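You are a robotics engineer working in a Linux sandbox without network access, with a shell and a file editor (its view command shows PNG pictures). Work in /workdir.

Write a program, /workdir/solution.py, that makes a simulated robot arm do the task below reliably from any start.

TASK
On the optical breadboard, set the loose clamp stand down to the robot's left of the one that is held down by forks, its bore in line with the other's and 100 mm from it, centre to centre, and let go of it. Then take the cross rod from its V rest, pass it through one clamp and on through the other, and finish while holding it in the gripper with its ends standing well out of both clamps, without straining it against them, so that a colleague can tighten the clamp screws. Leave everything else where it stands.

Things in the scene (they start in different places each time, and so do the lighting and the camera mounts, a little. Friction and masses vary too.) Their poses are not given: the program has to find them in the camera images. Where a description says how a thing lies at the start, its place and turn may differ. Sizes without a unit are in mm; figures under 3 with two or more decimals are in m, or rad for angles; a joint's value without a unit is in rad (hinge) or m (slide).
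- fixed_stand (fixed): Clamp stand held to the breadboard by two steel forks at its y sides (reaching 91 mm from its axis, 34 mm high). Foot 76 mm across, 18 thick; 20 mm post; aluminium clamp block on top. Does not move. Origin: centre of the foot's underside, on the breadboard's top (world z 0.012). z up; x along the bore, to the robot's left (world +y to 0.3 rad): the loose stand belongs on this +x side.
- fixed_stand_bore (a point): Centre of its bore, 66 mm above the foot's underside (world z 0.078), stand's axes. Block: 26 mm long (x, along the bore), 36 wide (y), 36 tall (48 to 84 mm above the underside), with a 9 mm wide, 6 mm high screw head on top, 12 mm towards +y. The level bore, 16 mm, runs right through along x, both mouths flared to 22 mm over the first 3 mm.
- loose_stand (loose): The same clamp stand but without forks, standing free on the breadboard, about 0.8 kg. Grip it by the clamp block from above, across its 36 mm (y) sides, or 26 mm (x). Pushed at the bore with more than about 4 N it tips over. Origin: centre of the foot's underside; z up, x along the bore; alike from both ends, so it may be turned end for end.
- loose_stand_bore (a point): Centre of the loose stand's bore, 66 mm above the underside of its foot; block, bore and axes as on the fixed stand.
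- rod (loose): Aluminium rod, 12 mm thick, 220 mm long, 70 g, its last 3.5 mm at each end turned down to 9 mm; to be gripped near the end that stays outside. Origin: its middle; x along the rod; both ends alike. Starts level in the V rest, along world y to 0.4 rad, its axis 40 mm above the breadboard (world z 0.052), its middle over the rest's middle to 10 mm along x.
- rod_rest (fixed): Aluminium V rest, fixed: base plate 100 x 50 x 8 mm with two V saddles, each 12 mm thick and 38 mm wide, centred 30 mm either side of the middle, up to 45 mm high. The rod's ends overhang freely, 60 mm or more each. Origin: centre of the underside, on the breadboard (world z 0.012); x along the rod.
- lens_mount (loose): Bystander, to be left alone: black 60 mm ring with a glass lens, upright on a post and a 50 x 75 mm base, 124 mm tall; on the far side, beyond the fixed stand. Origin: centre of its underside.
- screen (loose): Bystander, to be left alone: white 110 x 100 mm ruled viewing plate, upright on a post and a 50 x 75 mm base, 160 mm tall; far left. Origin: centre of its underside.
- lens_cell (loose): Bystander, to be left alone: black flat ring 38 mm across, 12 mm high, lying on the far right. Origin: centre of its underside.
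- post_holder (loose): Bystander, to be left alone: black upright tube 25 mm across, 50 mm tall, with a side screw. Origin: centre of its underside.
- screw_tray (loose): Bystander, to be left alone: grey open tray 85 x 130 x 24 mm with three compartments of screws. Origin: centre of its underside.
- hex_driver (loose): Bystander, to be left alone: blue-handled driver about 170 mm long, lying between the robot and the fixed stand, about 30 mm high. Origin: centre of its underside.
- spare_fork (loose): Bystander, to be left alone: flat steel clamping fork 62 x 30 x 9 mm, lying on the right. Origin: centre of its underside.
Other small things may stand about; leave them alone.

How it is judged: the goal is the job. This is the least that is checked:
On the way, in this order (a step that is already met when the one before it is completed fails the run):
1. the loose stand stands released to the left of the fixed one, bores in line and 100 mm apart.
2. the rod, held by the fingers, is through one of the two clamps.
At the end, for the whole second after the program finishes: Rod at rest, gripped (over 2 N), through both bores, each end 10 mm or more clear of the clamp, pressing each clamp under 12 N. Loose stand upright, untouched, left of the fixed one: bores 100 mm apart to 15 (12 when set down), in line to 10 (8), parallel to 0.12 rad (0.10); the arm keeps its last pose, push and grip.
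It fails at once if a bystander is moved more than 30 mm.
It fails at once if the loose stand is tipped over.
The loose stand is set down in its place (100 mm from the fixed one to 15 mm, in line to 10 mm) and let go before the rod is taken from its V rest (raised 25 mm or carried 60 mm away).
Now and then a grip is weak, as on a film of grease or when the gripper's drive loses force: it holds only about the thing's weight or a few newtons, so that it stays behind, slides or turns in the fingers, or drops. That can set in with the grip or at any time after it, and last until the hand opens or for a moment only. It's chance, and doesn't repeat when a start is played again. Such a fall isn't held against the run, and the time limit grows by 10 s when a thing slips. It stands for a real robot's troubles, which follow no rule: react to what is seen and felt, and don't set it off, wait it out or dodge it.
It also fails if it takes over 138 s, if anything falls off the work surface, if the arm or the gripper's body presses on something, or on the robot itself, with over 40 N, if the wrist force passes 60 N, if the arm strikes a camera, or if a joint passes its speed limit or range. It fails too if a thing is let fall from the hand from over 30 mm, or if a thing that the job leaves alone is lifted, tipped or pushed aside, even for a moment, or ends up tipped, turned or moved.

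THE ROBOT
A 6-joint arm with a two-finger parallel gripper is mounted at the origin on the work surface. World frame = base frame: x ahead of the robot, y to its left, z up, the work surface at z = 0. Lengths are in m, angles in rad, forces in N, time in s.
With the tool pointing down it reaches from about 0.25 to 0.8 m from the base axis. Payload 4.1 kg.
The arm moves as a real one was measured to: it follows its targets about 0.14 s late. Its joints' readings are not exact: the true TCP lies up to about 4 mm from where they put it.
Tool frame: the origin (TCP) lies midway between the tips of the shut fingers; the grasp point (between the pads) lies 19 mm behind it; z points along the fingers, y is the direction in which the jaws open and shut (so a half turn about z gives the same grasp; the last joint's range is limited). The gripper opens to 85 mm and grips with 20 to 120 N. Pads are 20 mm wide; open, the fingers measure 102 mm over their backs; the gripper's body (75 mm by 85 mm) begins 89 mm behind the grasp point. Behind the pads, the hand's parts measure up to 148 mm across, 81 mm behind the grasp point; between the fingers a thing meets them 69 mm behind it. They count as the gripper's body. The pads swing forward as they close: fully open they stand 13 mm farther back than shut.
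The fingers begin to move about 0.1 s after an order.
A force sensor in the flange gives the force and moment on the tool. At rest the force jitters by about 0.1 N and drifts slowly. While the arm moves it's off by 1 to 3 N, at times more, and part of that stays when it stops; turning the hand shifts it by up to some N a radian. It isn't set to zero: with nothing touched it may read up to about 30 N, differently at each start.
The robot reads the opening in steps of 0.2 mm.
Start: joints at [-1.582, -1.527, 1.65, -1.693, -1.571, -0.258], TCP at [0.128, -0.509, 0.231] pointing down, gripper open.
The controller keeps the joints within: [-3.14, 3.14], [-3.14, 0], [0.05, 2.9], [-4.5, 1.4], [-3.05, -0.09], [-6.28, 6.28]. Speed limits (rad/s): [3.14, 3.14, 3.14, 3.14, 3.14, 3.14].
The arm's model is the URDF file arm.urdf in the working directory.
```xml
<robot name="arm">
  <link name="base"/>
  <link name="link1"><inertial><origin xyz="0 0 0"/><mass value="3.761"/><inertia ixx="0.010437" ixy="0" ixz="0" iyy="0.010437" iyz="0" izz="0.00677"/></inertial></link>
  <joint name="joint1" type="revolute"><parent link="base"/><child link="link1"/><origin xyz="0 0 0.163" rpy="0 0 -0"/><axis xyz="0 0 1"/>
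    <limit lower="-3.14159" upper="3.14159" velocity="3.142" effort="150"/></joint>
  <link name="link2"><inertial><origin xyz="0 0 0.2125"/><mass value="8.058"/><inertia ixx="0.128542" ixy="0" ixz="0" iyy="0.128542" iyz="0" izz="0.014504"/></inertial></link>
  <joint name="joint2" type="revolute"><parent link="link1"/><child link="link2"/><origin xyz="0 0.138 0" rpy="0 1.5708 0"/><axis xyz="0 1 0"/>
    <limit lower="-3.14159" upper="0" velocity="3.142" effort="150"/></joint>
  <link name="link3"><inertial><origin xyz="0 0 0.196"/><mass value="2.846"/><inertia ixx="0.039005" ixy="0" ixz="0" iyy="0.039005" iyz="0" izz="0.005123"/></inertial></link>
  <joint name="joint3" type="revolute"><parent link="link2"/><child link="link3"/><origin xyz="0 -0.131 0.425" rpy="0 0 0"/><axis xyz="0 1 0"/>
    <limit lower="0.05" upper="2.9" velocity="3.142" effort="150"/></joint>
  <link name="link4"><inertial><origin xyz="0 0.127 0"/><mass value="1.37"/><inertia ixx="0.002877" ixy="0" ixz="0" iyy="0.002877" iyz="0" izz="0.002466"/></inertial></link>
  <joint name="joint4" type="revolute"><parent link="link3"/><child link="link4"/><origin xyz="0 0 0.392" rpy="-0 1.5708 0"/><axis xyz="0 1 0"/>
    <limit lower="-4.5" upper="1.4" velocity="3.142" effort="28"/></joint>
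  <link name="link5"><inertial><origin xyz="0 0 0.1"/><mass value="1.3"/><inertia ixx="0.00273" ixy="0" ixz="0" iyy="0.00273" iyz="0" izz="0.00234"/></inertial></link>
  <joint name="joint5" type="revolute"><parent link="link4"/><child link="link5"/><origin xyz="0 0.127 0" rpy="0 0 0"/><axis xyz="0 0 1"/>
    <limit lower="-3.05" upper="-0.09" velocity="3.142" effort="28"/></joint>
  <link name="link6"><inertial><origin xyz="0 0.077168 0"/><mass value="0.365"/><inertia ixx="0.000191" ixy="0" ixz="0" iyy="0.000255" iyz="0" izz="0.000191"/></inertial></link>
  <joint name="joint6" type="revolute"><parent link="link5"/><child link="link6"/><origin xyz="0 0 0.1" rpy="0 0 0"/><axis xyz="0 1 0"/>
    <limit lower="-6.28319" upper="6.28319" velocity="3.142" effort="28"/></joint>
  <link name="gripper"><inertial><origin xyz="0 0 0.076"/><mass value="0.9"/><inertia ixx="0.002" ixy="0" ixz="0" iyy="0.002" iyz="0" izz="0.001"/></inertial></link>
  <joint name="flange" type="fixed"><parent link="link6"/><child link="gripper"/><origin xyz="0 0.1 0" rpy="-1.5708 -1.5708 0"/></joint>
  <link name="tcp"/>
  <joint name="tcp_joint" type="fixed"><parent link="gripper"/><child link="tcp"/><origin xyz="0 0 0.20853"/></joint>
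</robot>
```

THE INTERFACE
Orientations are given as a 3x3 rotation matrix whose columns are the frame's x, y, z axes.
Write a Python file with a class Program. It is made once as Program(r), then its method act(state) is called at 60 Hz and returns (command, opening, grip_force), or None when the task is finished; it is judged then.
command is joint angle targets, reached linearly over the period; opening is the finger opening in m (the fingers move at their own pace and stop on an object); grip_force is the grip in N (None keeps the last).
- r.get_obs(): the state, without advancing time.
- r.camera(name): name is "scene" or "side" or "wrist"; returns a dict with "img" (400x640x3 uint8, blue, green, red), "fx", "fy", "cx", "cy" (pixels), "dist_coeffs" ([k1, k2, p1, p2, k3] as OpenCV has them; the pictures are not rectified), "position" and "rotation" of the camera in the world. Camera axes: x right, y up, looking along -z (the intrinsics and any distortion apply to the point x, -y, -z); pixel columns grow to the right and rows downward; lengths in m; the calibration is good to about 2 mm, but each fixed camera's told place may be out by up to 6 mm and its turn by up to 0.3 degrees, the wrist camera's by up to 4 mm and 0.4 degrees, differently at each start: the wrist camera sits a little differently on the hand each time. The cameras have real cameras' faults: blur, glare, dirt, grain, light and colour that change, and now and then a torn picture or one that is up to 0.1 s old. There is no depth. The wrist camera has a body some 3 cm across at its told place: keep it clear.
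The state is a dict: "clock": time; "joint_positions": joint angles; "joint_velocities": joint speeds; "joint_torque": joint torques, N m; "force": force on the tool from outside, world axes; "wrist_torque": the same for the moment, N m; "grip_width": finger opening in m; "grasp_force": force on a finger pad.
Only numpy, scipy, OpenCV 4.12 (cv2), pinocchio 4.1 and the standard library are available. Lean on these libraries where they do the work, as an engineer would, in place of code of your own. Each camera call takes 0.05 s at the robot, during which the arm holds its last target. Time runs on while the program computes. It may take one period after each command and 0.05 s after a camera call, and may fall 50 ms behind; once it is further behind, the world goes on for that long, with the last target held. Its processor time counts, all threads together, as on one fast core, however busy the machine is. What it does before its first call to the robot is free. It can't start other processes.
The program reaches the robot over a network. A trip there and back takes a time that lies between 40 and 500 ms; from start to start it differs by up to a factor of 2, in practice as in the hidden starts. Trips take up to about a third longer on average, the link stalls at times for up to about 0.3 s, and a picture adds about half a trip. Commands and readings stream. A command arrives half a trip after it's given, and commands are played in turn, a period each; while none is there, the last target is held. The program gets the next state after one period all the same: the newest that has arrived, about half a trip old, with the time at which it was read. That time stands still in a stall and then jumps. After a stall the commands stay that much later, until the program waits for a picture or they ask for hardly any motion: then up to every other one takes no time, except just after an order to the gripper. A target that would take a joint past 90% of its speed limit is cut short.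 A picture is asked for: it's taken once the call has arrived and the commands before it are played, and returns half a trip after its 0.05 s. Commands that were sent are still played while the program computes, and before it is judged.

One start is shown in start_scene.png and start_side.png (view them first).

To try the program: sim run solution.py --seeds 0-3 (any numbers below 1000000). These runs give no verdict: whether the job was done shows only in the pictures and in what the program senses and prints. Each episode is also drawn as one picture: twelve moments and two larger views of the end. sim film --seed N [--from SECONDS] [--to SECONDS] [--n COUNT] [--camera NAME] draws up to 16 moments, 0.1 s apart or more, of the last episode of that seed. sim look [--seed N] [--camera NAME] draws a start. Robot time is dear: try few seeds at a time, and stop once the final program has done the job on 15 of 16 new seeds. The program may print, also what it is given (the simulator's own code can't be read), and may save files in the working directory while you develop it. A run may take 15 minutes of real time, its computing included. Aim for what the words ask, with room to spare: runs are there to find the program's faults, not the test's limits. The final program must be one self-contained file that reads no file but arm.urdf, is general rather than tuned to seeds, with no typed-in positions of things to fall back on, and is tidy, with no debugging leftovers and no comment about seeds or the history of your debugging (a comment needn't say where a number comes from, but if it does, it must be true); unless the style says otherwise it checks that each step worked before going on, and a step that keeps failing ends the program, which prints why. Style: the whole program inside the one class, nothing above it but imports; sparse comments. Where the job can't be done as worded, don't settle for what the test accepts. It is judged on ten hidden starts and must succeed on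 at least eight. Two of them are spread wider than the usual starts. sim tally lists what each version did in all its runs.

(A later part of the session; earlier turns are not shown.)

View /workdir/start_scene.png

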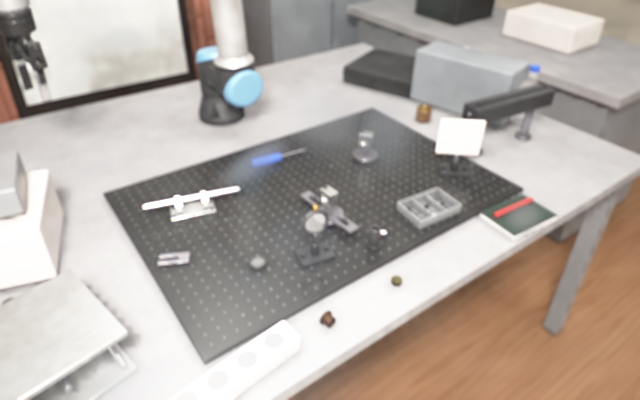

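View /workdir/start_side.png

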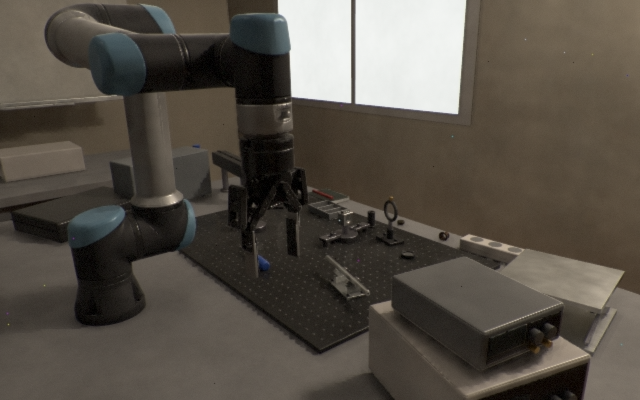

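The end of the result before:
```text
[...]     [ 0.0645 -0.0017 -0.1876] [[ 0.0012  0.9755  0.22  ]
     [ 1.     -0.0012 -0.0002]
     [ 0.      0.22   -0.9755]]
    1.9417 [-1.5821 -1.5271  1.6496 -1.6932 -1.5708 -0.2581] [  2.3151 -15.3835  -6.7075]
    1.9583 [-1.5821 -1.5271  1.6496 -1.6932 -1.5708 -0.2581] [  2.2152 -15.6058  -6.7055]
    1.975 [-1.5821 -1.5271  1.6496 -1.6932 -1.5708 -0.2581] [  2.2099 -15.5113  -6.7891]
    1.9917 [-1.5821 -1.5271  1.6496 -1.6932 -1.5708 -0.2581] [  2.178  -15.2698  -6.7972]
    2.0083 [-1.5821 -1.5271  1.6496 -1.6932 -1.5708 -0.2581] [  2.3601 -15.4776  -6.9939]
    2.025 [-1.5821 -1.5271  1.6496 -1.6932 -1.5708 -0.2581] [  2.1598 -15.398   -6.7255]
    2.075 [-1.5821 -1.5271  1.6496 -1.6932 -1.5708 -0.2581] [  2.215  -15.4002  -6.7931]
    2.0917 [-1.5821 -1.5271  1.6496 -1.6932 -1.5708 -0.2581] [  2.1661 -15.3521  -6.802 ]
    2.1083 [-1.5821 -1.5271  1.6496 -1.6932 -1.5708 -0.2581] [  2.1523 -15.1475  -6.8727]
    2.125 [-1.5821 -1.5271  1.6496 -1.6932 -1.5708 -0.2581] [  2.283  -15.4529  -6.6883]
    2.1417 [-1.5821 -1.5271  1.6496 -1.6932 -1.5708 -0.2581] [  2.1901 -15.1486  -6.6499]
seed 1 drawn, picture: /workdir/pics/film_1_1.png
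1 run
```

```bash
cd /workdir; cat > dev/bp.py <<'E'
import numpy as np, cv2
K=np.array([[479.2,0,321.4],[0,479.2,170.7],[0,0,1]]);D=np.array([.16,-.22,0,0,0])
p=np.array([1.3729,-.6044,.7071]);R=np.array([[0.5906,-0.4339,0.6804],[0.8069,0.3087,-0.5036],[0.0085,0.8464,0.5325]])
for n,u,z in [('c',(106,197),.012),('c',(376,110),.012),('c',(530,188),.012),('c',(210,366),.012),('loose',(235,212),.03),('fixed',(320,188),.03),('rod',(392,130),.05),('lens',(321,249),.02),('screen',(472,163),.02),('tray',(442,205),.03),('driver',(270,169),.025),('post',(375,254),.012),('box',(530,65),.15),('lamp',(470,105),.15),('boxR',(48,173),.15)]:
    x=cv2.undistortPoints(np.array([[u]],float),K,D)[0,0]; d=R@[x[0],-x[1],-1]; print(n,(p+d*(z-p[2])/d[2]).round(3))
E
python3 dev/bp.py
cat > dev/p1.py <<'E'
import numpy as np, pinocchio as pin, time, pickle, os
from scipy.spatial.transform import Rotation as Rot
class Program:
    def __init__(s,r):
        s.r=r; np.set_printoptions(precision=4,suppress=True)
        s.m=pin.buildModelFromUrdf('arm.urdf'); s.d=s.m.createData(); s.f=s.m.getFrameId('tcp')
        s.st=r.get_obs(); s.q=np.array(s.st['joint_positions']); s.op=.085; s.g=s.run(); s.shots=[]; s.log=[]
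    def fk(s,q):
        pin.framesForwardKinematics(s.m,s.d,q); return s.d.oMf[s.f].copy()
    def ik(s,T,q):
        q=q.copy()
        for i in range(100):
            e=pin.log6(s.fk(q).actInv(T)).vector
            if np.linalg.norm(e)<1e-7:break
            dq=np.linalg.solve(pin.computeFrameJacobian(s.m,s.d,q,s.f),e); q+=dq*min(1,.3/abs(dq).max())
        return q
    def pose(s,p,yaw,tilt=0):
        return pin.SE3(Rot.from_euler('z',yaw).as_matrix()@np.diag([1.,-1,-1])@Rot.from_euler('y',tilt).as_matrix(),np.array(p,float))
    def mj(s,q1):
        q0=s.q.copy(); n=int(60*max(.8,1.875*abs(q1-q0).max()/1.6))
        for t in np.arange(1,n+1)/n:
            s.q=q0+(q1-q0)*t**3*(10-15*t+6*t*t); yield
    def shot(s,name='wrist'):
        c=s.r.camera(name); c['name']=name; c['q']=s.q.copy(); yield
        c['st']=s.st; s.shots.append(c)
    def run(s):
        yield from s.shot('scene')
        for p,y,t in [((.42,-.2,.33),0,0.1),((.42,0,.33),0,.1),((.42,.2,.33),0,.1),((.42,.2,.2),-1.57,0),((.5,0,.2),0,0),((.5,0,.2),1.57,0),((.5,-.1,.2),1.57,.7),((.42,-.2,.2),1.57,0)]:
            seed=s.q.copy()
            if len(s.shots)==1: seed[0]=-.7
            yield from s.mj(s.ik(s.pose(p,y,t),seed))
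            for i in range(25): yield
            yield from s.shot()
        s.op=0.012
        for i in range(60): yield
        yield from s.shot()
        pickle.dump((s.shots,s.log),open('data/a_%d.pkl'%int(time.time()*1000),'wb'))
    def act(s,st):
        s.st=st; s.log.append((s.q.copy(),st))
        try: next(s.g)
        except StopIteration: return None
        return s.q,s.op,None
E
sim run dev/p1.py --seeds 1-3; ls data
```

```text
c [ 0.277 -0.446  0.012]
c [0.28  0.433 0.012]
c [0.859 0.436 0.012]
c [ 0.861 -0.447  0.012]
loose [ 0.537 -0.233  0.03 ]
fixed [ 0.571 -0.015  0.03 ]
rod [0.472 0.322 0.05 ]
lens [ 0.747 -0.14   0.02 ]
screen [0.702 0.405 0.02 ]
tray [0.797 0.179 0.03 ]
driver [ 0.415 -0.066  0.025]
post [ 0.819 -0.051  0.012]
box [0.533 0.862 0.15 ]
lamp [0.624 0.457 0.15 ]
boxR [ 0.337 -0.548  0.15 ]
seed 1: ran (23.44 s)
  peaks (forces smoothed over 0.04 s; joint_speed as a share of its limit): {'wrist_N': 3.59, 'joint_speed': 0.5}
seed 2: ran (20.33 s)
  peaks (forces smoothed over 0.04 s; joint_speed as a share of its limit): {'wrist_N': 3.48, 'joint_speed': 0.5}
seed 3: ran (20.45 s)
  peaks (forces smoothed over 0.04 s; joint_speed as a share of its limit): {'wrist_N': 3.43, 'joint_speed': 0.5}
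seed 1 drawn, picture: /workdir/pics/film_4_1.png
seed 2 drawn, picture: /workdir/pics/film_4_2.png
seed 3 drawn, picture: /workdir/pics/film_4_3.png
3 run
a_1799215013560.pkl
a_1799215013742.pkl
a_1799215016781.pkl
```

```bash
cd /workdir; cat > dev/mont.py <<'E'
import pickle,sys,cv2,numpy as np
def mont(ims,cols=3):
    ims=list(ims)
    while len(ims)%cols: ims.append(np.zeros_like(ims[0]))
    return np.vstack([np.hstack(ims[i:i+cols]) for i in range(0,len(ims),cols)])
if __name__=='__main__':
    sh=pickle.load(open(sys.argv[1],'rb'))[0]
    idx=[int(a) for a in sys.argv[3:]] or range(1,len(sh))
    cv2.imwrite(sys.argv[2],mont([sh[i]['img'] for i in idx],3 if len(idx)>4 else 2))
E
i=0; for f in data/a_*; do i=$((i+1)); python3 dev/mont.py $f /tmp/m$i.png; done
```

View /tmp/m1.png

View /tmp/m2.png

View /tmp/m3.png

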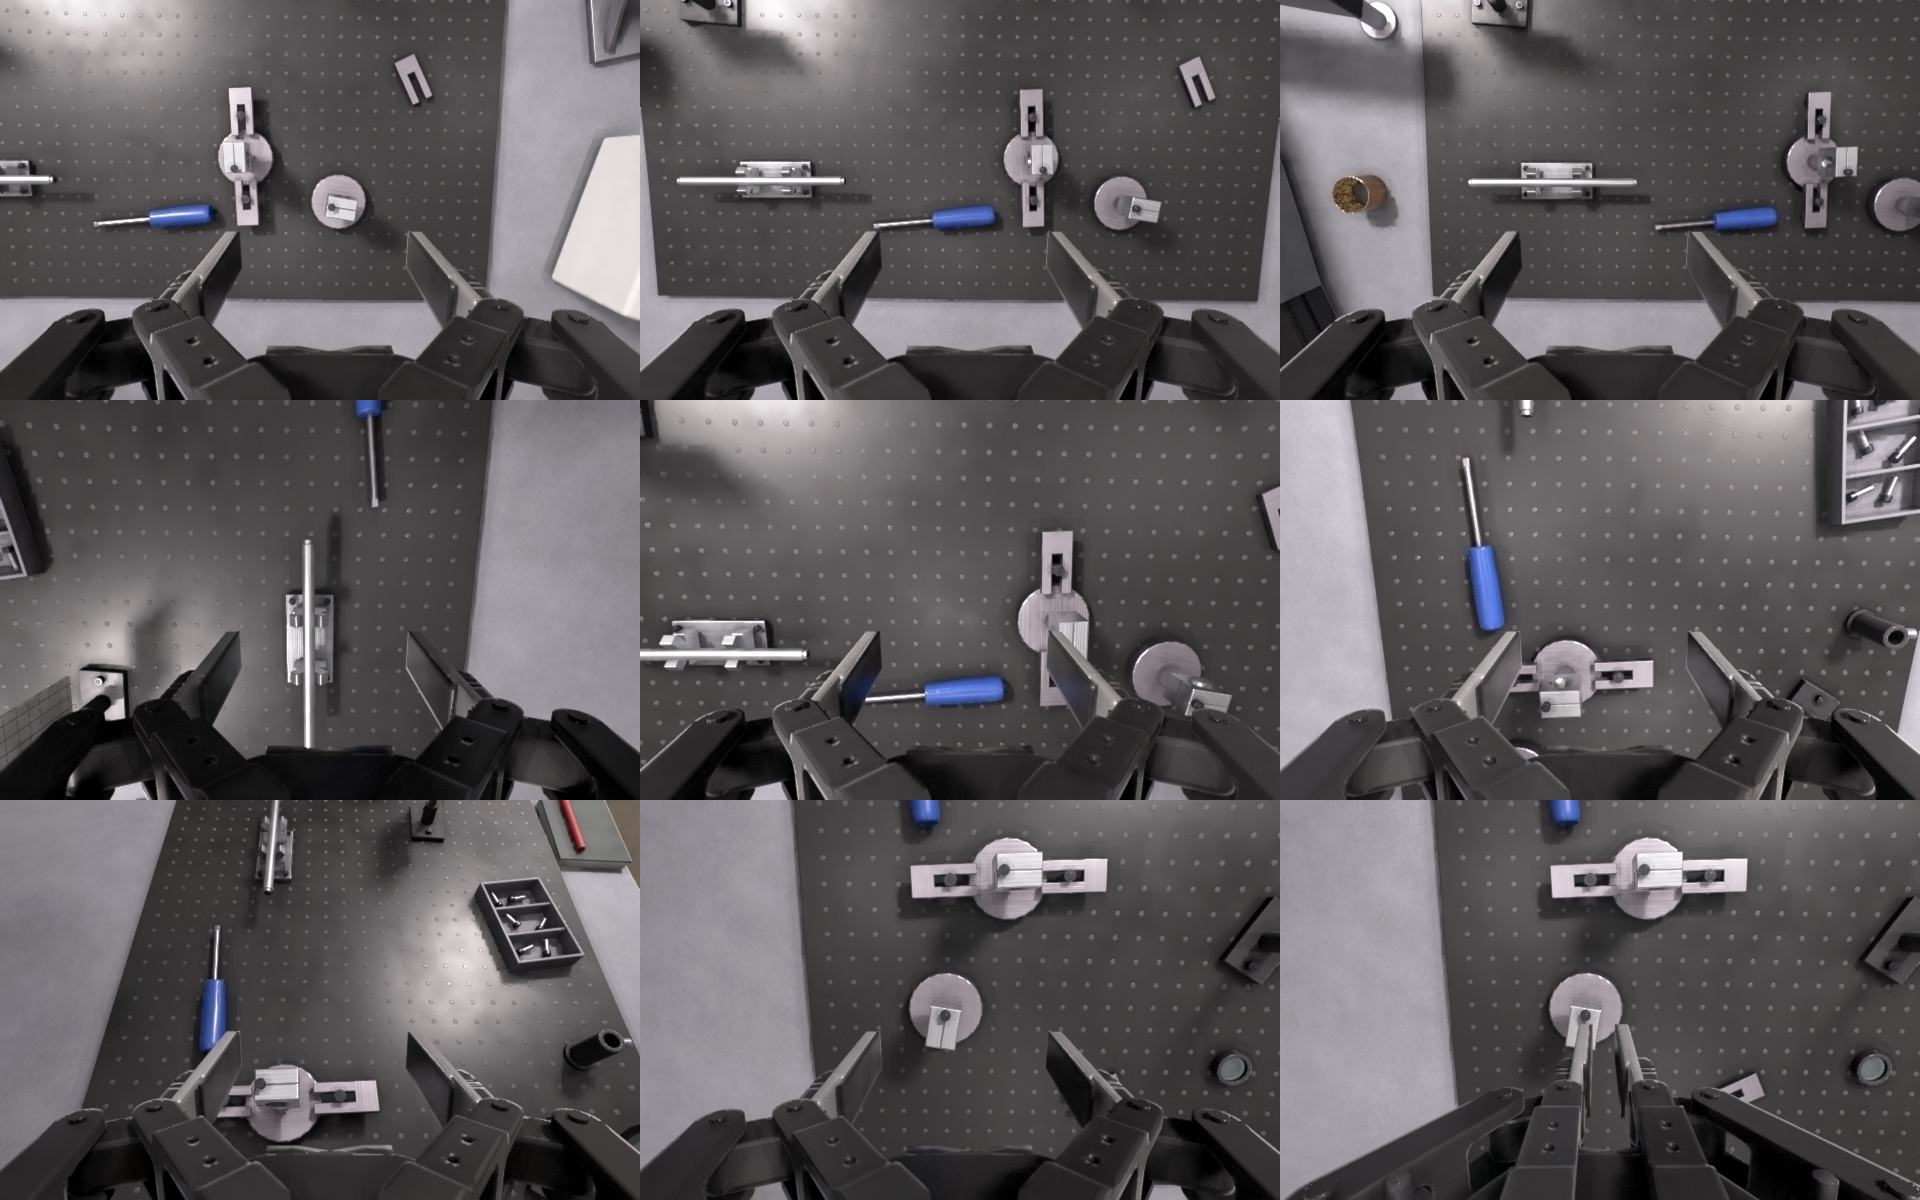

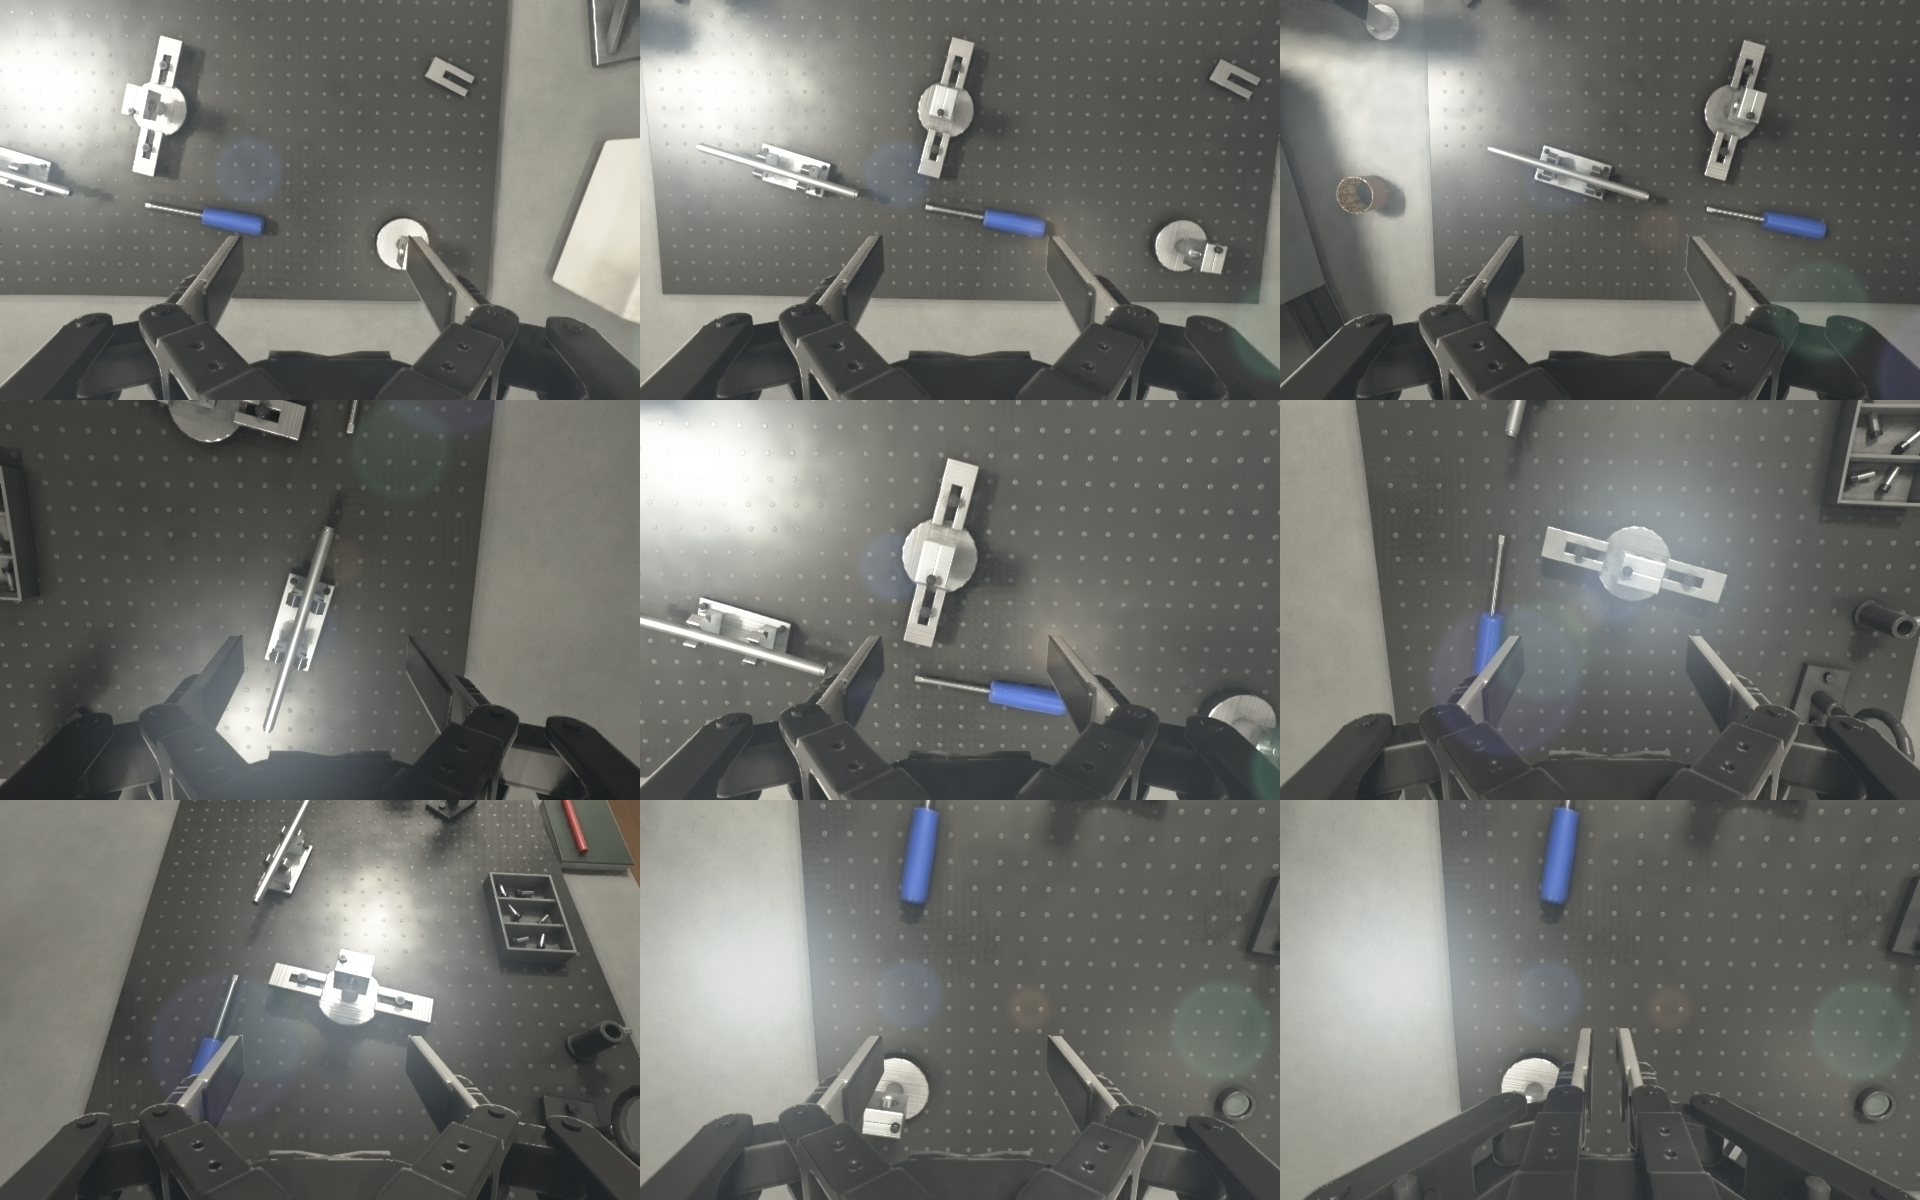

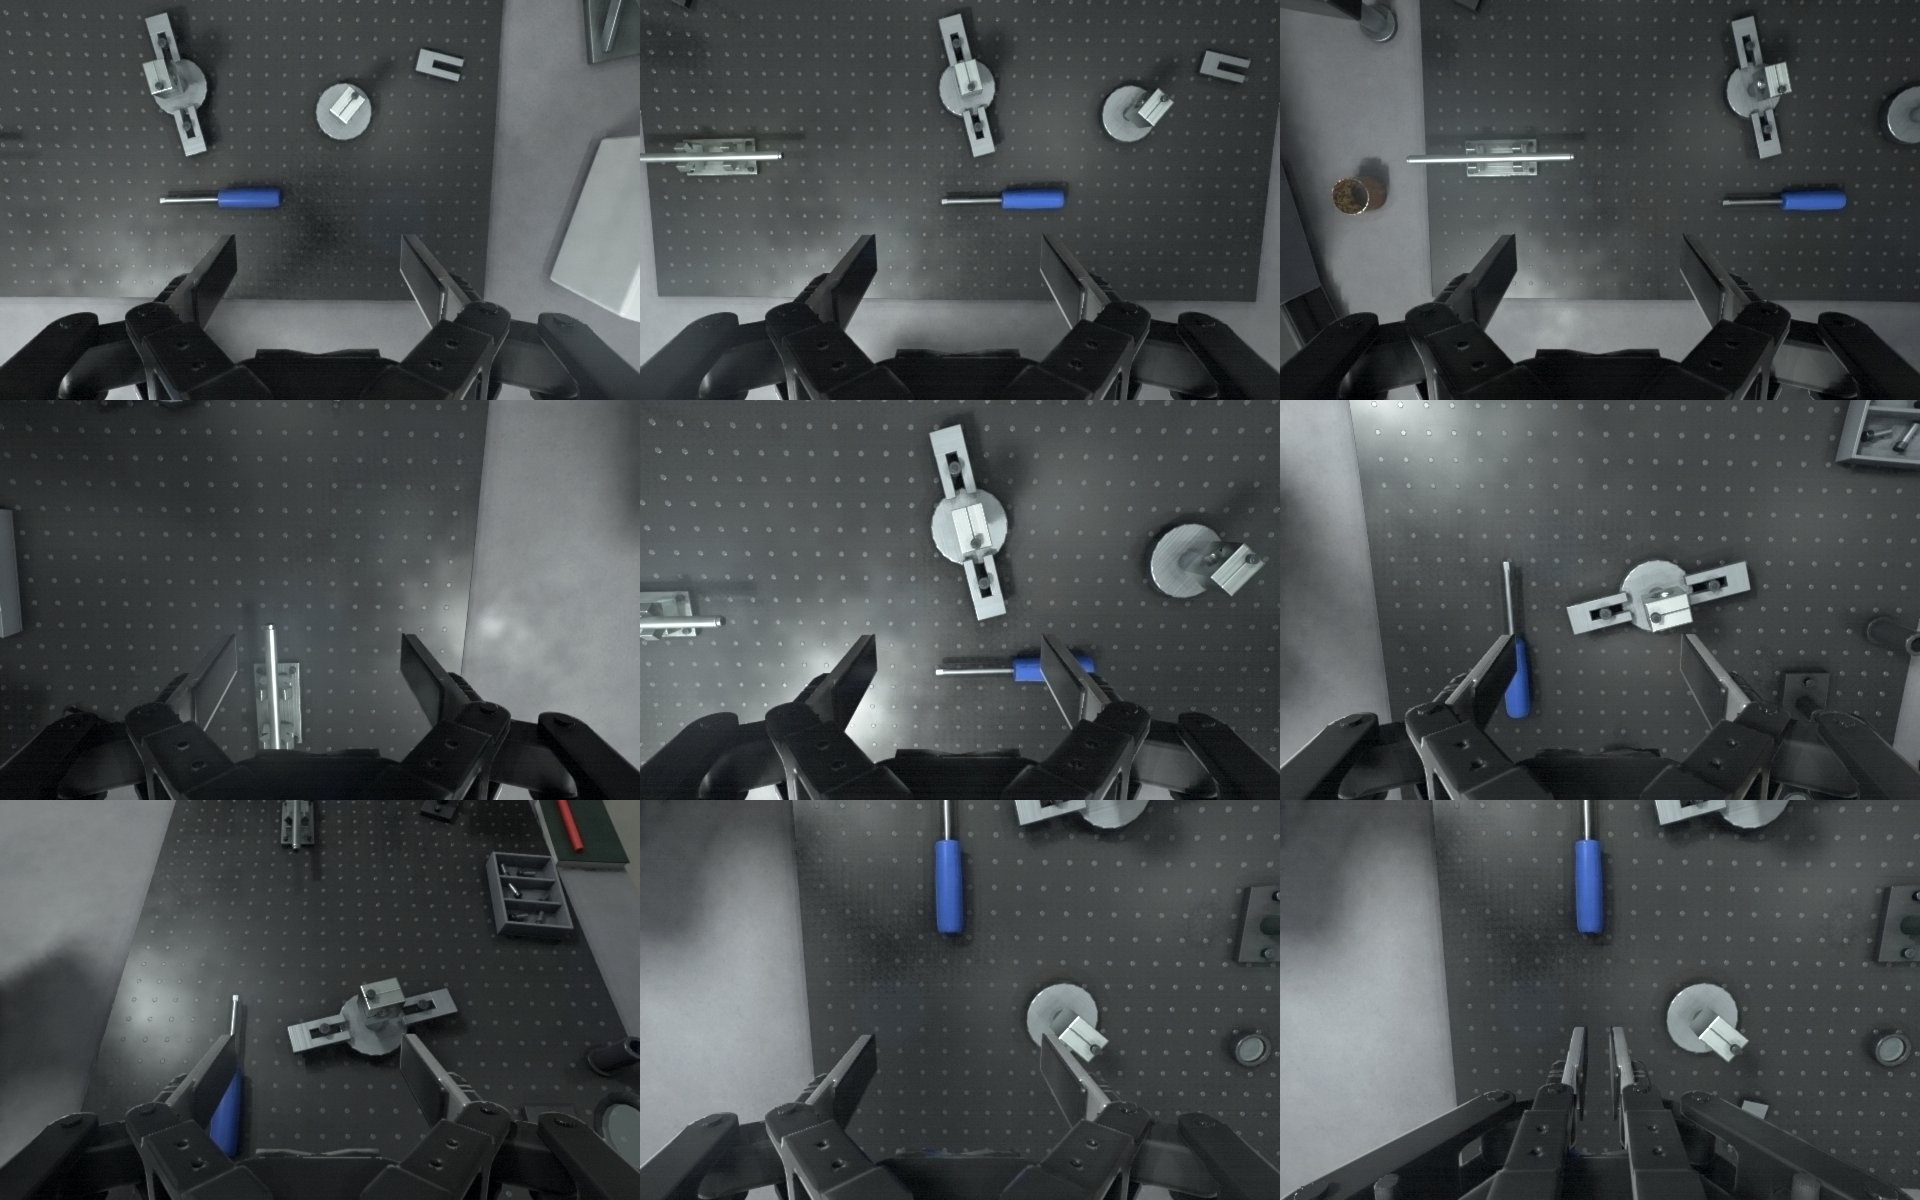

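```bash
cd /workdir; cat > dev/grid.py <<'E'
import pickle,sys,cv2,numpy as np,pinocchio as pin,glob
from scipy.optimize import least_squares
np.set_printoptions(precision=2,suppress=True,linewidth=160)
m=pin.buildModelFromUrdf('arm.urdf');d=m.createData();f=m.getFrameId('tcp')
def fk(q):
    pin.framesForwardKinematics(m,d,q);return d.oMf[f].copy()
F=np.diag([1.,-1,-1])
def dots(c,T,K,D):
    g=cv2.cvtColor(c['img'],cv2.COLOR_BGR2GRAY).astype(np.float32)
    s=max(1.,360*.0022/T.translation[2]*.9)
    a=cv2.GaussianBlur(g,(0,0),s)-cv2.GaussianBlur(g,(0,0),2*s)
    pk=(a==cv2.dilate(a,np.ones((7,7))))&(a>1.5); pk[:4]=pk[-4:]=0;pk[:,:4]=pk[:,-4:]=0
    y,x=np.nonzero(pk)
    dx=(a[y,x+1]-a[y,x-1])/2;dy=(a[y+1,x]-a[y-1,x])/2;xx=a[y,x+1]+a[y,x-1]-2*a[y,x];yy=a[y+1,x]+a[y-1,x]-2*a[y,x]
    xy=(a[y+1,x+1]+a[y-1,x-1]-a[y+1,x-1]-a[y-1,x+1])/4
    ok=(xx*yy-xy**2)>.2*(xx+yy)**2
    uv=np.c_[x-dx/xx,y-dy/yy][ok]
    return cv2.undistortPoints(uv[:,None].astype(float),K,D)[:,0]
def bp(T,n):
    r=np.c_[n,np.ones(len(n))]@T.rotation.T;return T.translation+r*((.012-T.translation[2])/r[:,2])[:,None]
def pr(T,P):
    x=(P-T.translation)@T.rotation;return x[:,:2]/x[:,2:]
for fn in sorted(glob.glob('data/a_*')):
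    sh=pickle.load(open(fn,'rb'))[0][1:];obs=[]
    for c in sh:
        K=np.array([[c['fx'],0,c['cx']],[0,c['fy'],c['cy']],[0,0,1]]);D=c['dist_coeffs']
        T0=pin.SE3(c['rotation']@F,c['position']);T=T0.copy();n=dots(c,T,K,D);P=bp(T,n)
        ph=np.angle(np.exp(2j*np.pi*P[:,:2]/.025).sum(0))/2/np.pi*.025
        o=np.array([.0075,.0125]);sft=(ph-o+.0125)%.025-.0125
        T.translation[:2]-=sft
        for tol in(.005,.003,.0015,.001):
            P=bp(T,n);G=P.copy();G[:,:2]=np.round((P[:,:2]-o)/.025)*.025+o;ok=np.linalg.norm(P-G,axis=1)<tol
            r=least_squares(lambda x:360*(pr(T*pin.exp6(x),G[ok])-n[ok]).ravel(),np.zeros(6),loss='cauchy',f_scale=.5,x_scale=.001);T=T*pin.exp6(r.x)
        M=fk(c['st']['joint_positions']).actInv(T0)
        print(len(n),ok.sum(),'rms %.2f'%r.fun.std(),ph*1e3,(T.translation-T0.translation)*1e3,np.degrees(pin.log3(T.rotation@T0.rotation.T)),M.translation*1e3,(c['st']['joint_positions']-c['q'])*1e3)
        obs.append((c['q'],G[ok],n[ok],T))
    for name,w in(('off',1e6),('off+f',1.)):
      def cam(x,q):return pin.exp6(np.r_[x[12:14],0,0,0,0])*fk(q+x[:6])*M*pin.exp6(x[6:12])
      def res(x):
        return np.concatenate([360*(pr(cam(x,q),G)*(1+x[14])+x[15:17]-n).ravel() for q,G,n,_ in obs]+[x[:14]/.003*.3,x[14:]*w])
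      r=least_squares(res,np.zeros(17),x_scale=.001,loss='soft_l1',f_scale=.5);print(name,r.x*1e3,r.fun.std())
      for q,G,n,T in obs:
        C=cam(r.x,q); print('   ',(360*(pr(C,G)*(1+r.x[14])+r.x[15:17]-n)).mean(0),(T.translation-C.translation)*1e3)
E
python3 dev/grid.py
```

```text
438 318 rms 0.16 [4.67 0.42] [ 2.29 16.78  1.21] [-0.45 -0.17  0.67] [  64.47   -1.67 -187.55] [-0.01 -0.    0.   -0.01 -0.    0.01]
571 422 rms 0.15 [3.66 0.54] [ 0.25 15.21  0.9 ] [-0.29 -0.35  0.67] [  64.49   -1.71 -187.56] [-0.    0.01 -0.    0.01  0.01 -0.01]
534 335 rms 0.14 [3.05 0.68] [-0.3  13.83  1.33] [-0.17 -0.36  0.67] [  64.49   -1.69 -187.55] [-0.    0.   -0.   -0.01  0.   -0.01]
276 177 rms 0.19 [6.31 0.35] [ 2.21 12.84  1.26] [-0.21  0.08  0.66] [  64.48   -1.74 -187.55] [-0.    0.   -0.01  0.   -0.    0.  ]
365 281 rms 0.17 [ 4.38 -0.04] [ 0.91 -9.88  1.22] [-0.21 -0.31  0.69] [  64.49   -1.74 -187.55] [-0.   -0.    0.01 -0.    0.    0.01]
349 232 rms 0.19 [ 5.43 -2.51] [ -1.02 -11.57   1.27] [ 0.17 -0.32  0.68] [  64.49   -1.73 -187.55] [-0.   -0.   -0.   -0.01 -0.    0.01]
399 265 rms 0.22 [ 5.39 -3.8 ] [ 0.2  -9.9   1.81] [-0.03 -0.55  0.42] [  64.5    -1.73 -187.52] [ 0.01 -0.    0.01 -0.02 -0.    0.02]
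317 217 rms 0.20 [ 4.82 -3.05] [ -0.33 -10.87   0.78] [ 0.06 -0.29  0.69] [  64.49   -1.72 -187.57] [ 0.01  0.01 -0.01  0.01  0.01 -0.01]
306 207 rms 0.20 [ 4.63 -3.22] [ -0.21 -10.79   0.86] [ 0.05 -0.28  0.69] [  64.49   -1.74 -187.55] [-0.01 -0.   -0.01  0.01 -0.    0.01]
off [  0.38   0.68  -9.62   8.37   2.08  -6.7  -11.27  13.49   4.02  10.36   1.8   -4.69  11.2   -0.44  -0.     0.     0.  ] 6.399806345681952
    [-0.69 -0.05] [ 4.88  5.18 -0.07]
    [-0.33 -0.14] [ 3.14  3.59 -0.35]
    [-0.19 -0.24] [2.69 2.26 0.14]
    [21.1   0.55] [-21.47  -1.47  -1.12]
    [22.18 -0.2 ] [  2.79 -21.16  -1.32]
    [-0.1   0.72] [-1.71  2.88 -1.27]
    [-0.35  0.15] [-0.51  1.25  8.23]
    [-0.03 -0.06] [-0.94  4.09 -1.73]
    [-0.01  0.05] [-0.84  4.16 -1.66]
off+f [-17.78   0.98  -8.66   8.32  13.85 -19.93  39.92   6.35   8.42  -4.81  14.18  -8.58   2.46  -4.44 -14.12 123.04  15.74] 3.5374235470241153
    [-1.64 -0.45] [ 9.23 66.9   5.16]
    [-0.15  0.08] [ 4.34 64.96  5.3 ]
    [ 0.01 -0.17] [ 0.98 63.55  6.25]
    [ 4.76 12.28] [35.5  15.23  5.57]
    [ 6.8  -1.08] [ 4.83 41.92  5.21]
    [-2.13  0.48] [-44.68   8.08   4.05]
    [0.93 1.02] [-40.07   5.78   7.13]
    [-0.75  0.05] [-40.91   8.1    3.47]
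    [-1.1   0.01] [-40.81   8.17   3.55]
429 305 rms 0.14 [ 2.18 -3.08] [ 4.96 -8.55  3.66] [-0.11 -0.12  0.89] [  64.47   -1.69 -187.55] [ 0.   -0.    0.    0.   -0.    0.01]
546 405 rms 0.16 [ 0.69 -2.33] [ 3.49 -9.9   3.38] [ 0.03 -0.24  0.9 ] [  64.49   -1.71 -187.56] [-0.   -0.01 -0.   -0.    0.01 -0.01]
489 345 rms 0.13 [ 0.2  -1.78] [  3.   -11.3    3.83] [ 0.15 -0.24  0.89] [  64.49   -1.72 -187.55] [-0.02  0.   -0.    0.01  0.   -0.01]
280 217 rms 0.21 [3.1  1.93] [2.08 9.41 3.35] [-0.09 -0.31  0.85] [  64.48   -1.74 -187.55] [-0.    0.   -0.01  0.   -0.   -0.01]
376 285 rms 0.21 [ 1.65 -2.23] [ 3.77 -9.94  3.49] [ 0.11 -0.29  0.88] [  64.48   -1.74 -187.55] [-0.   -0.    0.01 -0.    0.    0.02]
328 251 rms 0.16 [ 7.19 -4.65] [-0.58 -8.5   3.51] [0.09 0.04 0.88] [  64.48   -1.74 -187.55] [ 0.01  0.01 -0.   -0.01 -0.    0.01]
391 235 rms 0.19 [ 7.38 -5.98] [ 0.25 -8.46  6.29] [-0.23 -0.45  0.79] [  64.5    -1.73 -187.53] [ 0.01  0.01  0.01 -0.01 -0.    0.02]
314 244 rms 0.14 [ 6.19 -5.81] [ 0.27 -7.97  3.3 ] [0.01 0.1  0.88] [  64.49   -1.74 -187.56] [-0.01  0.01 -0.01  0.01 -0.   -0.01]
303 242 rms 0.14 [ 6.15 -5.93] [ 0.23 -8.09  3.28] [0.03 0.09 0.88] [  64.49   -1.74 -187.55] [-0.01 -0.   -0.01 -0.   -0.   -0.01]
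off [  2.09  -0.85  -1.11   0.54  -0.43  -7.07  -1.37  -1.58  -2.74   3.5    0.37  -6.75   1.48 -11.87  -0.    -0.     0.  ] 4.468535549085778
    [-0.05 -0.24] [1.44 0.26 0.24]
    [-0.01 -0.09] [ 0.47 -0.95 -0.02]
    [0.26 0.06] [ 0.37 -2.19  0.35]
    [ 0.28 21.84] [-0.93 22.56  0.15]
    [ 0.29 -0.29] [ 0.24 -1.06  0.19]
    [-0.38  0.28] [-0.03  0.26  0.35]
    [-0.05  0.04] [0.34 2.28 2.35]
    [-0.08 -0.08] [0.43 0.93 0.21]
    [-0.08 -0.06] [0.38 0.81 0.18]
off+f [  2.19  -0.43  -1.63   0.83  -0.53  -6.98  -1.72  -0.91  -2.84   2.83   0.23  -6.71   1.4  -11.73   0.18  -1.13   2.2 ] 4.425261068153867
    [-0.07 -0.22] [ 2.06 -0.14  0.02]
    [-0.03 -0.08] [ 1.07 -1.41 -0.26]
    [0.24 0.09] [ 0.98 -2.72  0.13]
    [ 0.26 21.62] [-1.34 21.73 -0.15]
    [ 0.38 -0.39] [ 0.8  -1.54 -0.07]
    [-0.39  0.29] [0.24 0.76 0.08]
    [-0.05  0.11] [0.63 2.85 2.57]
    [-0.07 -0.1 ] [ 0.72  1.5  -0.09]
    [-0.08 -0.07] [ 0.67  1.38 -0.11]
535 370 rms 0.15 [2.57 1.88] [ 3.37 12.97  2.54] [-0.26 -0.3   0.53] [  64.46   -1.65 -187.55] [ 0. -0.  0.  0. -0.  0.]
606 477 rms 0.13 [1.66 2.4 ] [ 2.79 11.84  2.26] [-0.15 -0.33  0.54] [  64.5    -1.69 -187.56] [-0.   -0.01 -0.   -0.    0.01 -0.  ]
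505 366 rms 0.12 [1.04 2.69] [ 2.98 10.51  2.74] [-0.03 -0.27  0.55] [  64.49   -1.72 -187.55] [-0.    0.    0.01 -0.01  0.    0.  ]
312 250 rms 0.14 [7.64 1.54] [ 0.24 11.27  2.44] [-0.21  0.04  0.59] [  64.48   -1.74 -187.56] [-0.    0.    0.   -0.01 -0.    0.  ]
411 296 rms 0.18 [2.4  2.23] [ 2.82 11.83  2.49] [-0.09 -0.39  0.56] [  64.48   -1.74 -187.55] [-0.   -0.   -0.01 -0.    0.   -0.01]
377 262 rms 0.14 [ 2.25 -3.95] [ 2.66 -9.44  2.36] [ 0.13 -0.24  0.59] [  64.49   -1.73 -187.55] [-0.   -0.    0.01 -0.01 -0.   -0.  ]
448 351 rms 0.18 [ 1.72 -6.83] [ 3.46 -9.54  3.27] [ 0.05 -0.52  0.41] [  64.51   -1.72 -187.5 ] [-0.   -0.   -0.   -0.01 -0.    0.  ]
371 241 rms 0.18 [ 1.37 -4.51] [ 2.86 -9.17  1.98] [ 0.09 -0.27  0.58] [  64.49   -1.71 -187.57] [ 0.01 -0.   -0.01  0.01  0.01 -0.01]
358 230 rms 0.18 [ 1.39 -4.7 ] [ 3.2  -9.36  2.14] [ 0.11 -0.22  0.59] [  64.49   -1.74 -187.55] [-0.01 -0.   -0.01 -0.   -0.    0.01]
off [  0.1    1.05  -9.45   9.04   2.67  -5.76 -10.77  12.01   2.62   9.33   4.24  -3.45  12.89  -0.25  -0.     0.     0.  ] 4.526656760411894
    [-0.2   0.16] [2.6  1.8  0.36]
    [ 0.02 -0.12] [2.28 0.62 0.13]
    [ 0.04 -0.39] [ 2.53 -0.64  0.72]
    [21.83  0.12] [-24.59  -1.4   -0.63]
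    [-0.5  -0.24] [ 1.26  0.97 -0.72]
    [0.05 0.8 ] [-0.26  3.11 -0.95]
    [-0.03 -0.02] [0.56 0.85 7.95]
    [-0.06  0.02] [ 0.05  3.87 -1.32]
    [-0.05  0.14] [ 0.38  3.67 -1.18]
off+f [-0.82 -0.25 -6.77  6.83  3.29 -6.36 -8.05 13.22  5.96  3.8   4.55 -3.73 12.39 -0.21 -9.33  5.82  8.93] 4.297157219130882
    [-0.14  0.24] [5.08 4.56 3.98]
    [0.08 0.01] [4.66 3.5  3.81]
    [ 0.07 -0.28] [4.83 2.42 4.35]
    [20.69  0.08] [-20.96  -2.94   2.85]
    [-1.11 -0.86] [4.15 3.91 2.63]
    [0.02 0.66] [-2.    5.18  2.45]
    [0.02 0.08] [-1.15  0.39 11.78]
    [-0.03 -0.01] [-1.67  5.67  2.15]
    [-0.07  0.1 ] [-1.35  5.47  2.29]
```

```bash
cd /workdir; sed -i 's/o=np.array(\[.0075,.0125\])/o=np.array([.005,0])/' dev/grid.py; python3 dev/grid.py | cut -c1-130
```

```text
438 318 rms 0.16 [4.67 0.42] [-0.21  4.28  1.21] [-0.45 -0.17  0.67] [  64.47   -1.67 -187.55] [-0.01 -0.    0.   -0.01 -0.    0.0
571 422 rms 0.15 [3.66 0.54] [-2.25  2.71  0.9 ] [-0.29 -0.35  0.67] [  64.49   -1.71 -187.56] [-0.    0.01 -0.    0.01  0.01 -0.0
534 335 rms 0.14 [3.05 0.68] [-2.8   1.33  1.33] [-0.17 -0.36  0.67] [  64.49   -1.69 -187.55] [-0.    0.   -0.   -0.01  0.   -0.0
276 177 rms 0.19 [6.31 0.35] [-0.29  0.34  1.26] [-0.21  0.08  0.66] [  64.48   -1.74 -187.55] [-0.    0.   -0.01  0.   -0.    0. 
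365 281 rms 0.17 [ 4.38 -0.04] [-1.59  2.62  1.22] [-0.21 -0.31  0.69] [  64.49   -1.74 -187.55] [-0.   -0.    0.01 -0.    0.    0
349 232 rms 0.19 [ 5.43 -2.51] [-3.52  0.93  1.27] [ 0.17 -0.32  0.68] [  64.49   -1.73 -187.55] [-0.   -0.   -0.   -0.01 -0.    0
399 265 rms 0.22 [ 5.39 -3.8 ] [-2.3   2.6   1.81] [-0.03 -0.55  0.42] [  64.5    -1.73 -187.52] [ 0.01 -0.    0.01 -0.02 -0.    0
317 217 rms 0.20 [ 4.82 -3.05] [-2.83  1.63  0.78] [ 0.06 -0.29  0.69] [  64.49   -1.72 -187.57] [ 0.01  0.01 -0.01  0.01  0.01 -0
306 207 rms 0.20 [ 4.63 -3.22] [-2.71  1.71  0.86] [ 0.05 -0.28  0.69] [  64.49   -1.74 -187.55] [-0.01 -0.   -0.01  0.01 -0.    0
off [ 2.15 -4.85  2.27 -0.33 -0.18 -5.32 -1.19 -0.56  0.05  2.34  4.05 -3.65 -0.49 -0.41  0.   -0.   -0.  ] 0.1925545536218421
    [0.09 0.03] [0.63 0.79 0.24]
    [-0.04  0.01] [-0.56 -0.06  0.14]
    [0.03 0.01] [-0.58 -0.52  0.28]
    [-0.03 -0.03] [0.43 0.6  0.36]
    [-0.05  0.  ] [-0.15 -0.11 -0.05]
    [-0.06  0.01] [ 0.12 -0.62  0.25]
    [0.03 0.02] [0.46 0.44 0.17]
    [ 0.03 -0.06] [ 0.06 -0.36  0.02]
    [-0.01  0.04] [ 0.16 -0.29  0.09]
off+f [ 2.21 -4.92  2.31 -0.36 -0.18 -5.29 -1.34 -0.65  0.02  2.68  3.88 -3.65 -0.48 -0.43  0.14 -0.53 -0.58] 0.19183333353080456
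    [0.07 0.03] [0.54 0.61 0.21]
    [-0.05 -0.  ] [-0.64 -0.23  0.11]
    [ 0.02 -0.  ] [-0.64 -0.68  0.25]
    [ 0.   -0.03] [0.3  0.69 0.34]
    [-0.02  0.01] [-0.23 -0.27 -0.08]
    [-0.05  0.02] [ 0.28 -0.73  0.23]
    [0.02 0.01] [0.6  0.35 0.08]
    [ 0.03 -0.06] [ 0.21 -0.47 -0.  ]
    [-0.    0.05] [ 0.31 -0.4   0.07]
429 305 rms 0.14 [ 2.18 -3.08] [2.46 3.95 3.66] [-0.11 -0.12  0.89] [  64.47   -1.69 -187.55] [ 0.   -0.    0.    0.   -0.    0.01
546 405 rms 0.16 [ 0.69 -2.33] [0.99 2.6  3.38] [ 0.03 -0.24  0.9 ] [  64.49   -1.71 -187.56] [-0.   -0.01 -0.   -0.    0.01 -0.01
489 345 rms 0.13 [ 0.2  -1.78] [0.5  1.2  3.83] [ 0.15 -0.24  0.89] [  64.49   -1.72 -187.55] [-0.02  0.   -0.    0.01  0.   -0.01
280 217 rms 0.21 [3.1  1.93] [-0.42 -3.09  3.35] [-0.09 -0.31  0.85] [  64.48   -1.74 -187.55] [-0.    0.   -0.01  0.   -0.   -0.0
376 285 rms 0.21 [ 1.65 -2.23] [1.27 2.56 3.49] [ 0.11 -0.29  0.88] [  64.48   -1.74 -187.55] [-0.   -0.    0.01 -0.    0.    0.02
328 251 rms 0.16 [ 7.19 -4.65] [-3.08  4.    3.51] [0.09 0.04 0.88] [  64.48   -1.74 -187.55] [ 0.01  0.01 -0.   -0.01 -0.    0.01
391 235 rms 0.19 [ 7.38 -5.98] [-2.25  4.04  6.29] [-0.23 -0.45  0.79] [  64.5    -1.73 -187.53] [ 0.01  0.01  0.01 -0.01 -0.    0
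314 244 rms 0.14 [ 6.19 -5.81] [-2.23  4.53  3.3 ] [0.01 0.1  0.88] [  64.49   -1.74 -187.56] [-0.01  0.01 -0.01  0.01 -0.   -0.01
303 242 rms 0.14 [ 6.15 -5.93] [-2.27  4.41  3.28] [0.03 0.09 0.88] [  64.49   -1.74 -187.55] [-0.01 -0.   -0.01 -0.   -0.   -0.01
off [ 1.87 -4.86  2.7  -0.66 -0.12 -6.2  -1.02 -3.21 -3.    0.5  -1.12 -7.59 -0.22 -0.37  0.    0.   -0.  ] 0.1855443312758017
    [0.07 0.03] [0.09 0.63 0.16]
    [-0.01  0.02] [-0.59 -0.02  0.08]
    [-0.    0.06] [-0.6  -0.49  0.25]
    [-0.07 -0.03] [0.13 0.51 0.22]
    [-0.01 -0.03] [-0.76  0.   -0.01]
    [-0.04 -0.01] [ 0.24 -0.74  0.26]
    [0.03 0.05] [0.25 0.99 0.87]
    [ 0.03 -0.04] [ 0.38 -0.68  0.31]
    [ 0.01 -0.02] [ 0.33 -0.81  0.28]
off+f [ 1.89 -4.94  2.82 -0.76 -0.09 -6.2  -1.07 -3.53 -3.19  1.44 -1.16 -7.62 -0.2  -0.4   0.57 -0.1  -1.76] 0.18005852790967353
    [0.05 0.  ] [-0.26  0.58  0.01]
    [-0.01 -0.02] [-0.93 -0.05 -0.06]
    [0.02 0.02] [-0.93 -0.51  0.11]
    [-0.04  0.  ] [0.08 0.89 0.12]
    [-0.    0.01] [-1.1  -0.03 -0.13]
    [-0.04  0.  ] [ 0.29 -1.07  0.15]
    [0.01 0.01] [0.29 0.8  0.56]
    [ 0.02 -0.02] [ 0.42 -1.02  0.2 ]
    [ 0. -0.] [ 0.37 -1.15  0.18]
535 370 rms 0.15 [2.57 1.88] [0.87 0.47 2.54] [-0.26 -0.3   0.53] [  64.46   -1.65 -187.55] [ 0. -0.  0.  0. -0.  0.]
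606 477 rms 0.13 [1.66 2.4 ] [ 0.29 -0.66  2.26] [-0.15 -0.33  0.54] [  64.5    -1.69 -187.56] [-0.   -0.01 -0.   -0.    0.01 -0. 
505 366 rms 0.12 [1.04 2.69] [ 0.48 -1.99  2.74] [-0.03 -0.27  0.55] [  64.49   -1.72 -187.55] [-0.    0.    0.01 -0.01  0.    0. 
312 250 rms 0.14 [7.64 1.54] [-2.26 -1.23  2.44] [-0.21  0.04  0.59] [  64.48   -1.74 -187.56] [-0.    0.    0.   -0.01 -0.    0. 
411 296 rms 0.18 [2.4  2.23] [ 0.32 -0.67  2.49] [-0.09 -0.39  0.56] [  64.48   -1.74 -187.55] [-0.   -0.   -0.01 -0.    0.   -0.0
377 262 rms 0.14 [ 2.25 -3.95] [0.16 3.06 2.36] [ 0.13 -0.24  0.59] [  64.49   -1.73 -187.55] [-0.   -0.    0.01 -0.01 -0.   -0.  
448 351 rms 0.18 [ 1.72 -6.83] [0.96 2.96 3.27] [ 0.05 -0.52  0.41] [  64.51   -1.72 -187.5 ] [-0.   -0.   -0.   -0.01 -0.    0.  
371 241 rms 0.18 [ 1.37 -4.51] [0.36 3.33 1.98] [ 0.09 -0.27  0.58] [  64.49   -1.71 -187.57] [ 0.01 -0.   -0.01  0.01  0.01 -0.01
358 230 rms 0.18 [ 1.39 -4.7 ] [0.7  3.14 2.14] [ 0.11 -0.22  0.59] [  64.49   -1.74 -187.55] [-0.01 -0.   -0.01 -0.   -0.    0.01
off [ 1.62 -5.12  2.5  -0.41  0.06 -4.17  1.88 -1.78 -1.45  2.84  2.34 -3.61  0.19 -0.13 -0.   -0.   -0.  ] 0.17947626403371222
    [0.07 0.  ] [-0.23 -0.03  0.19]
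    [-0.02 -0.  ] [-0.03 -0.4   0.14]
    [0.04 0.01] [ 0.6  -0.72  0.34]
    [-0.   -0.01] [0.96 0.52 0.35]
    [-0.05 -0.02] [-0.38 -0.29 -0.02]
    [-0.03  0.05] [ 0.04 -0.12  0.1 ]
    [0.03 0.  ] [ 0.05  0.32 -0.36]
    [ 0.01 -0.09] [-0.43 -0.35  0.01]
    [-0.01  0.04] [-0.11 -0.55  0.15]
off+f [ 1.74 -5.29  2.64 -0.5   0.06 -4.09  1.56 -1.91 -1.29  3.1   2.03 -3.6   0.2  -0.17 -0.28 -1.1  -0.61] 0.1762861190408961
    [0.03 0.01] [-0.34 -0.4   0.35]
    [-0.05 -0.01] [-0.1  -0.76  0.3 ]
    [ 0.01 -0.01] [ 0.56 -1.05  0.48]
    [ 0.03 -0.02] [0.69 0.62 0.51]
    [ 0.01 -0.01] [-0.44 -0.65  0.13]
    [-0.01  0.06] [ 0.39 -0.24  0.26]
    [0.01 0.01] [ 0.37  0.07 -0.31]
    [ 0.01 -0.08] [-0.11 -0.49  0.18]
    [-0.01  0.04] [ 0.21 -0.69  0.32]
```

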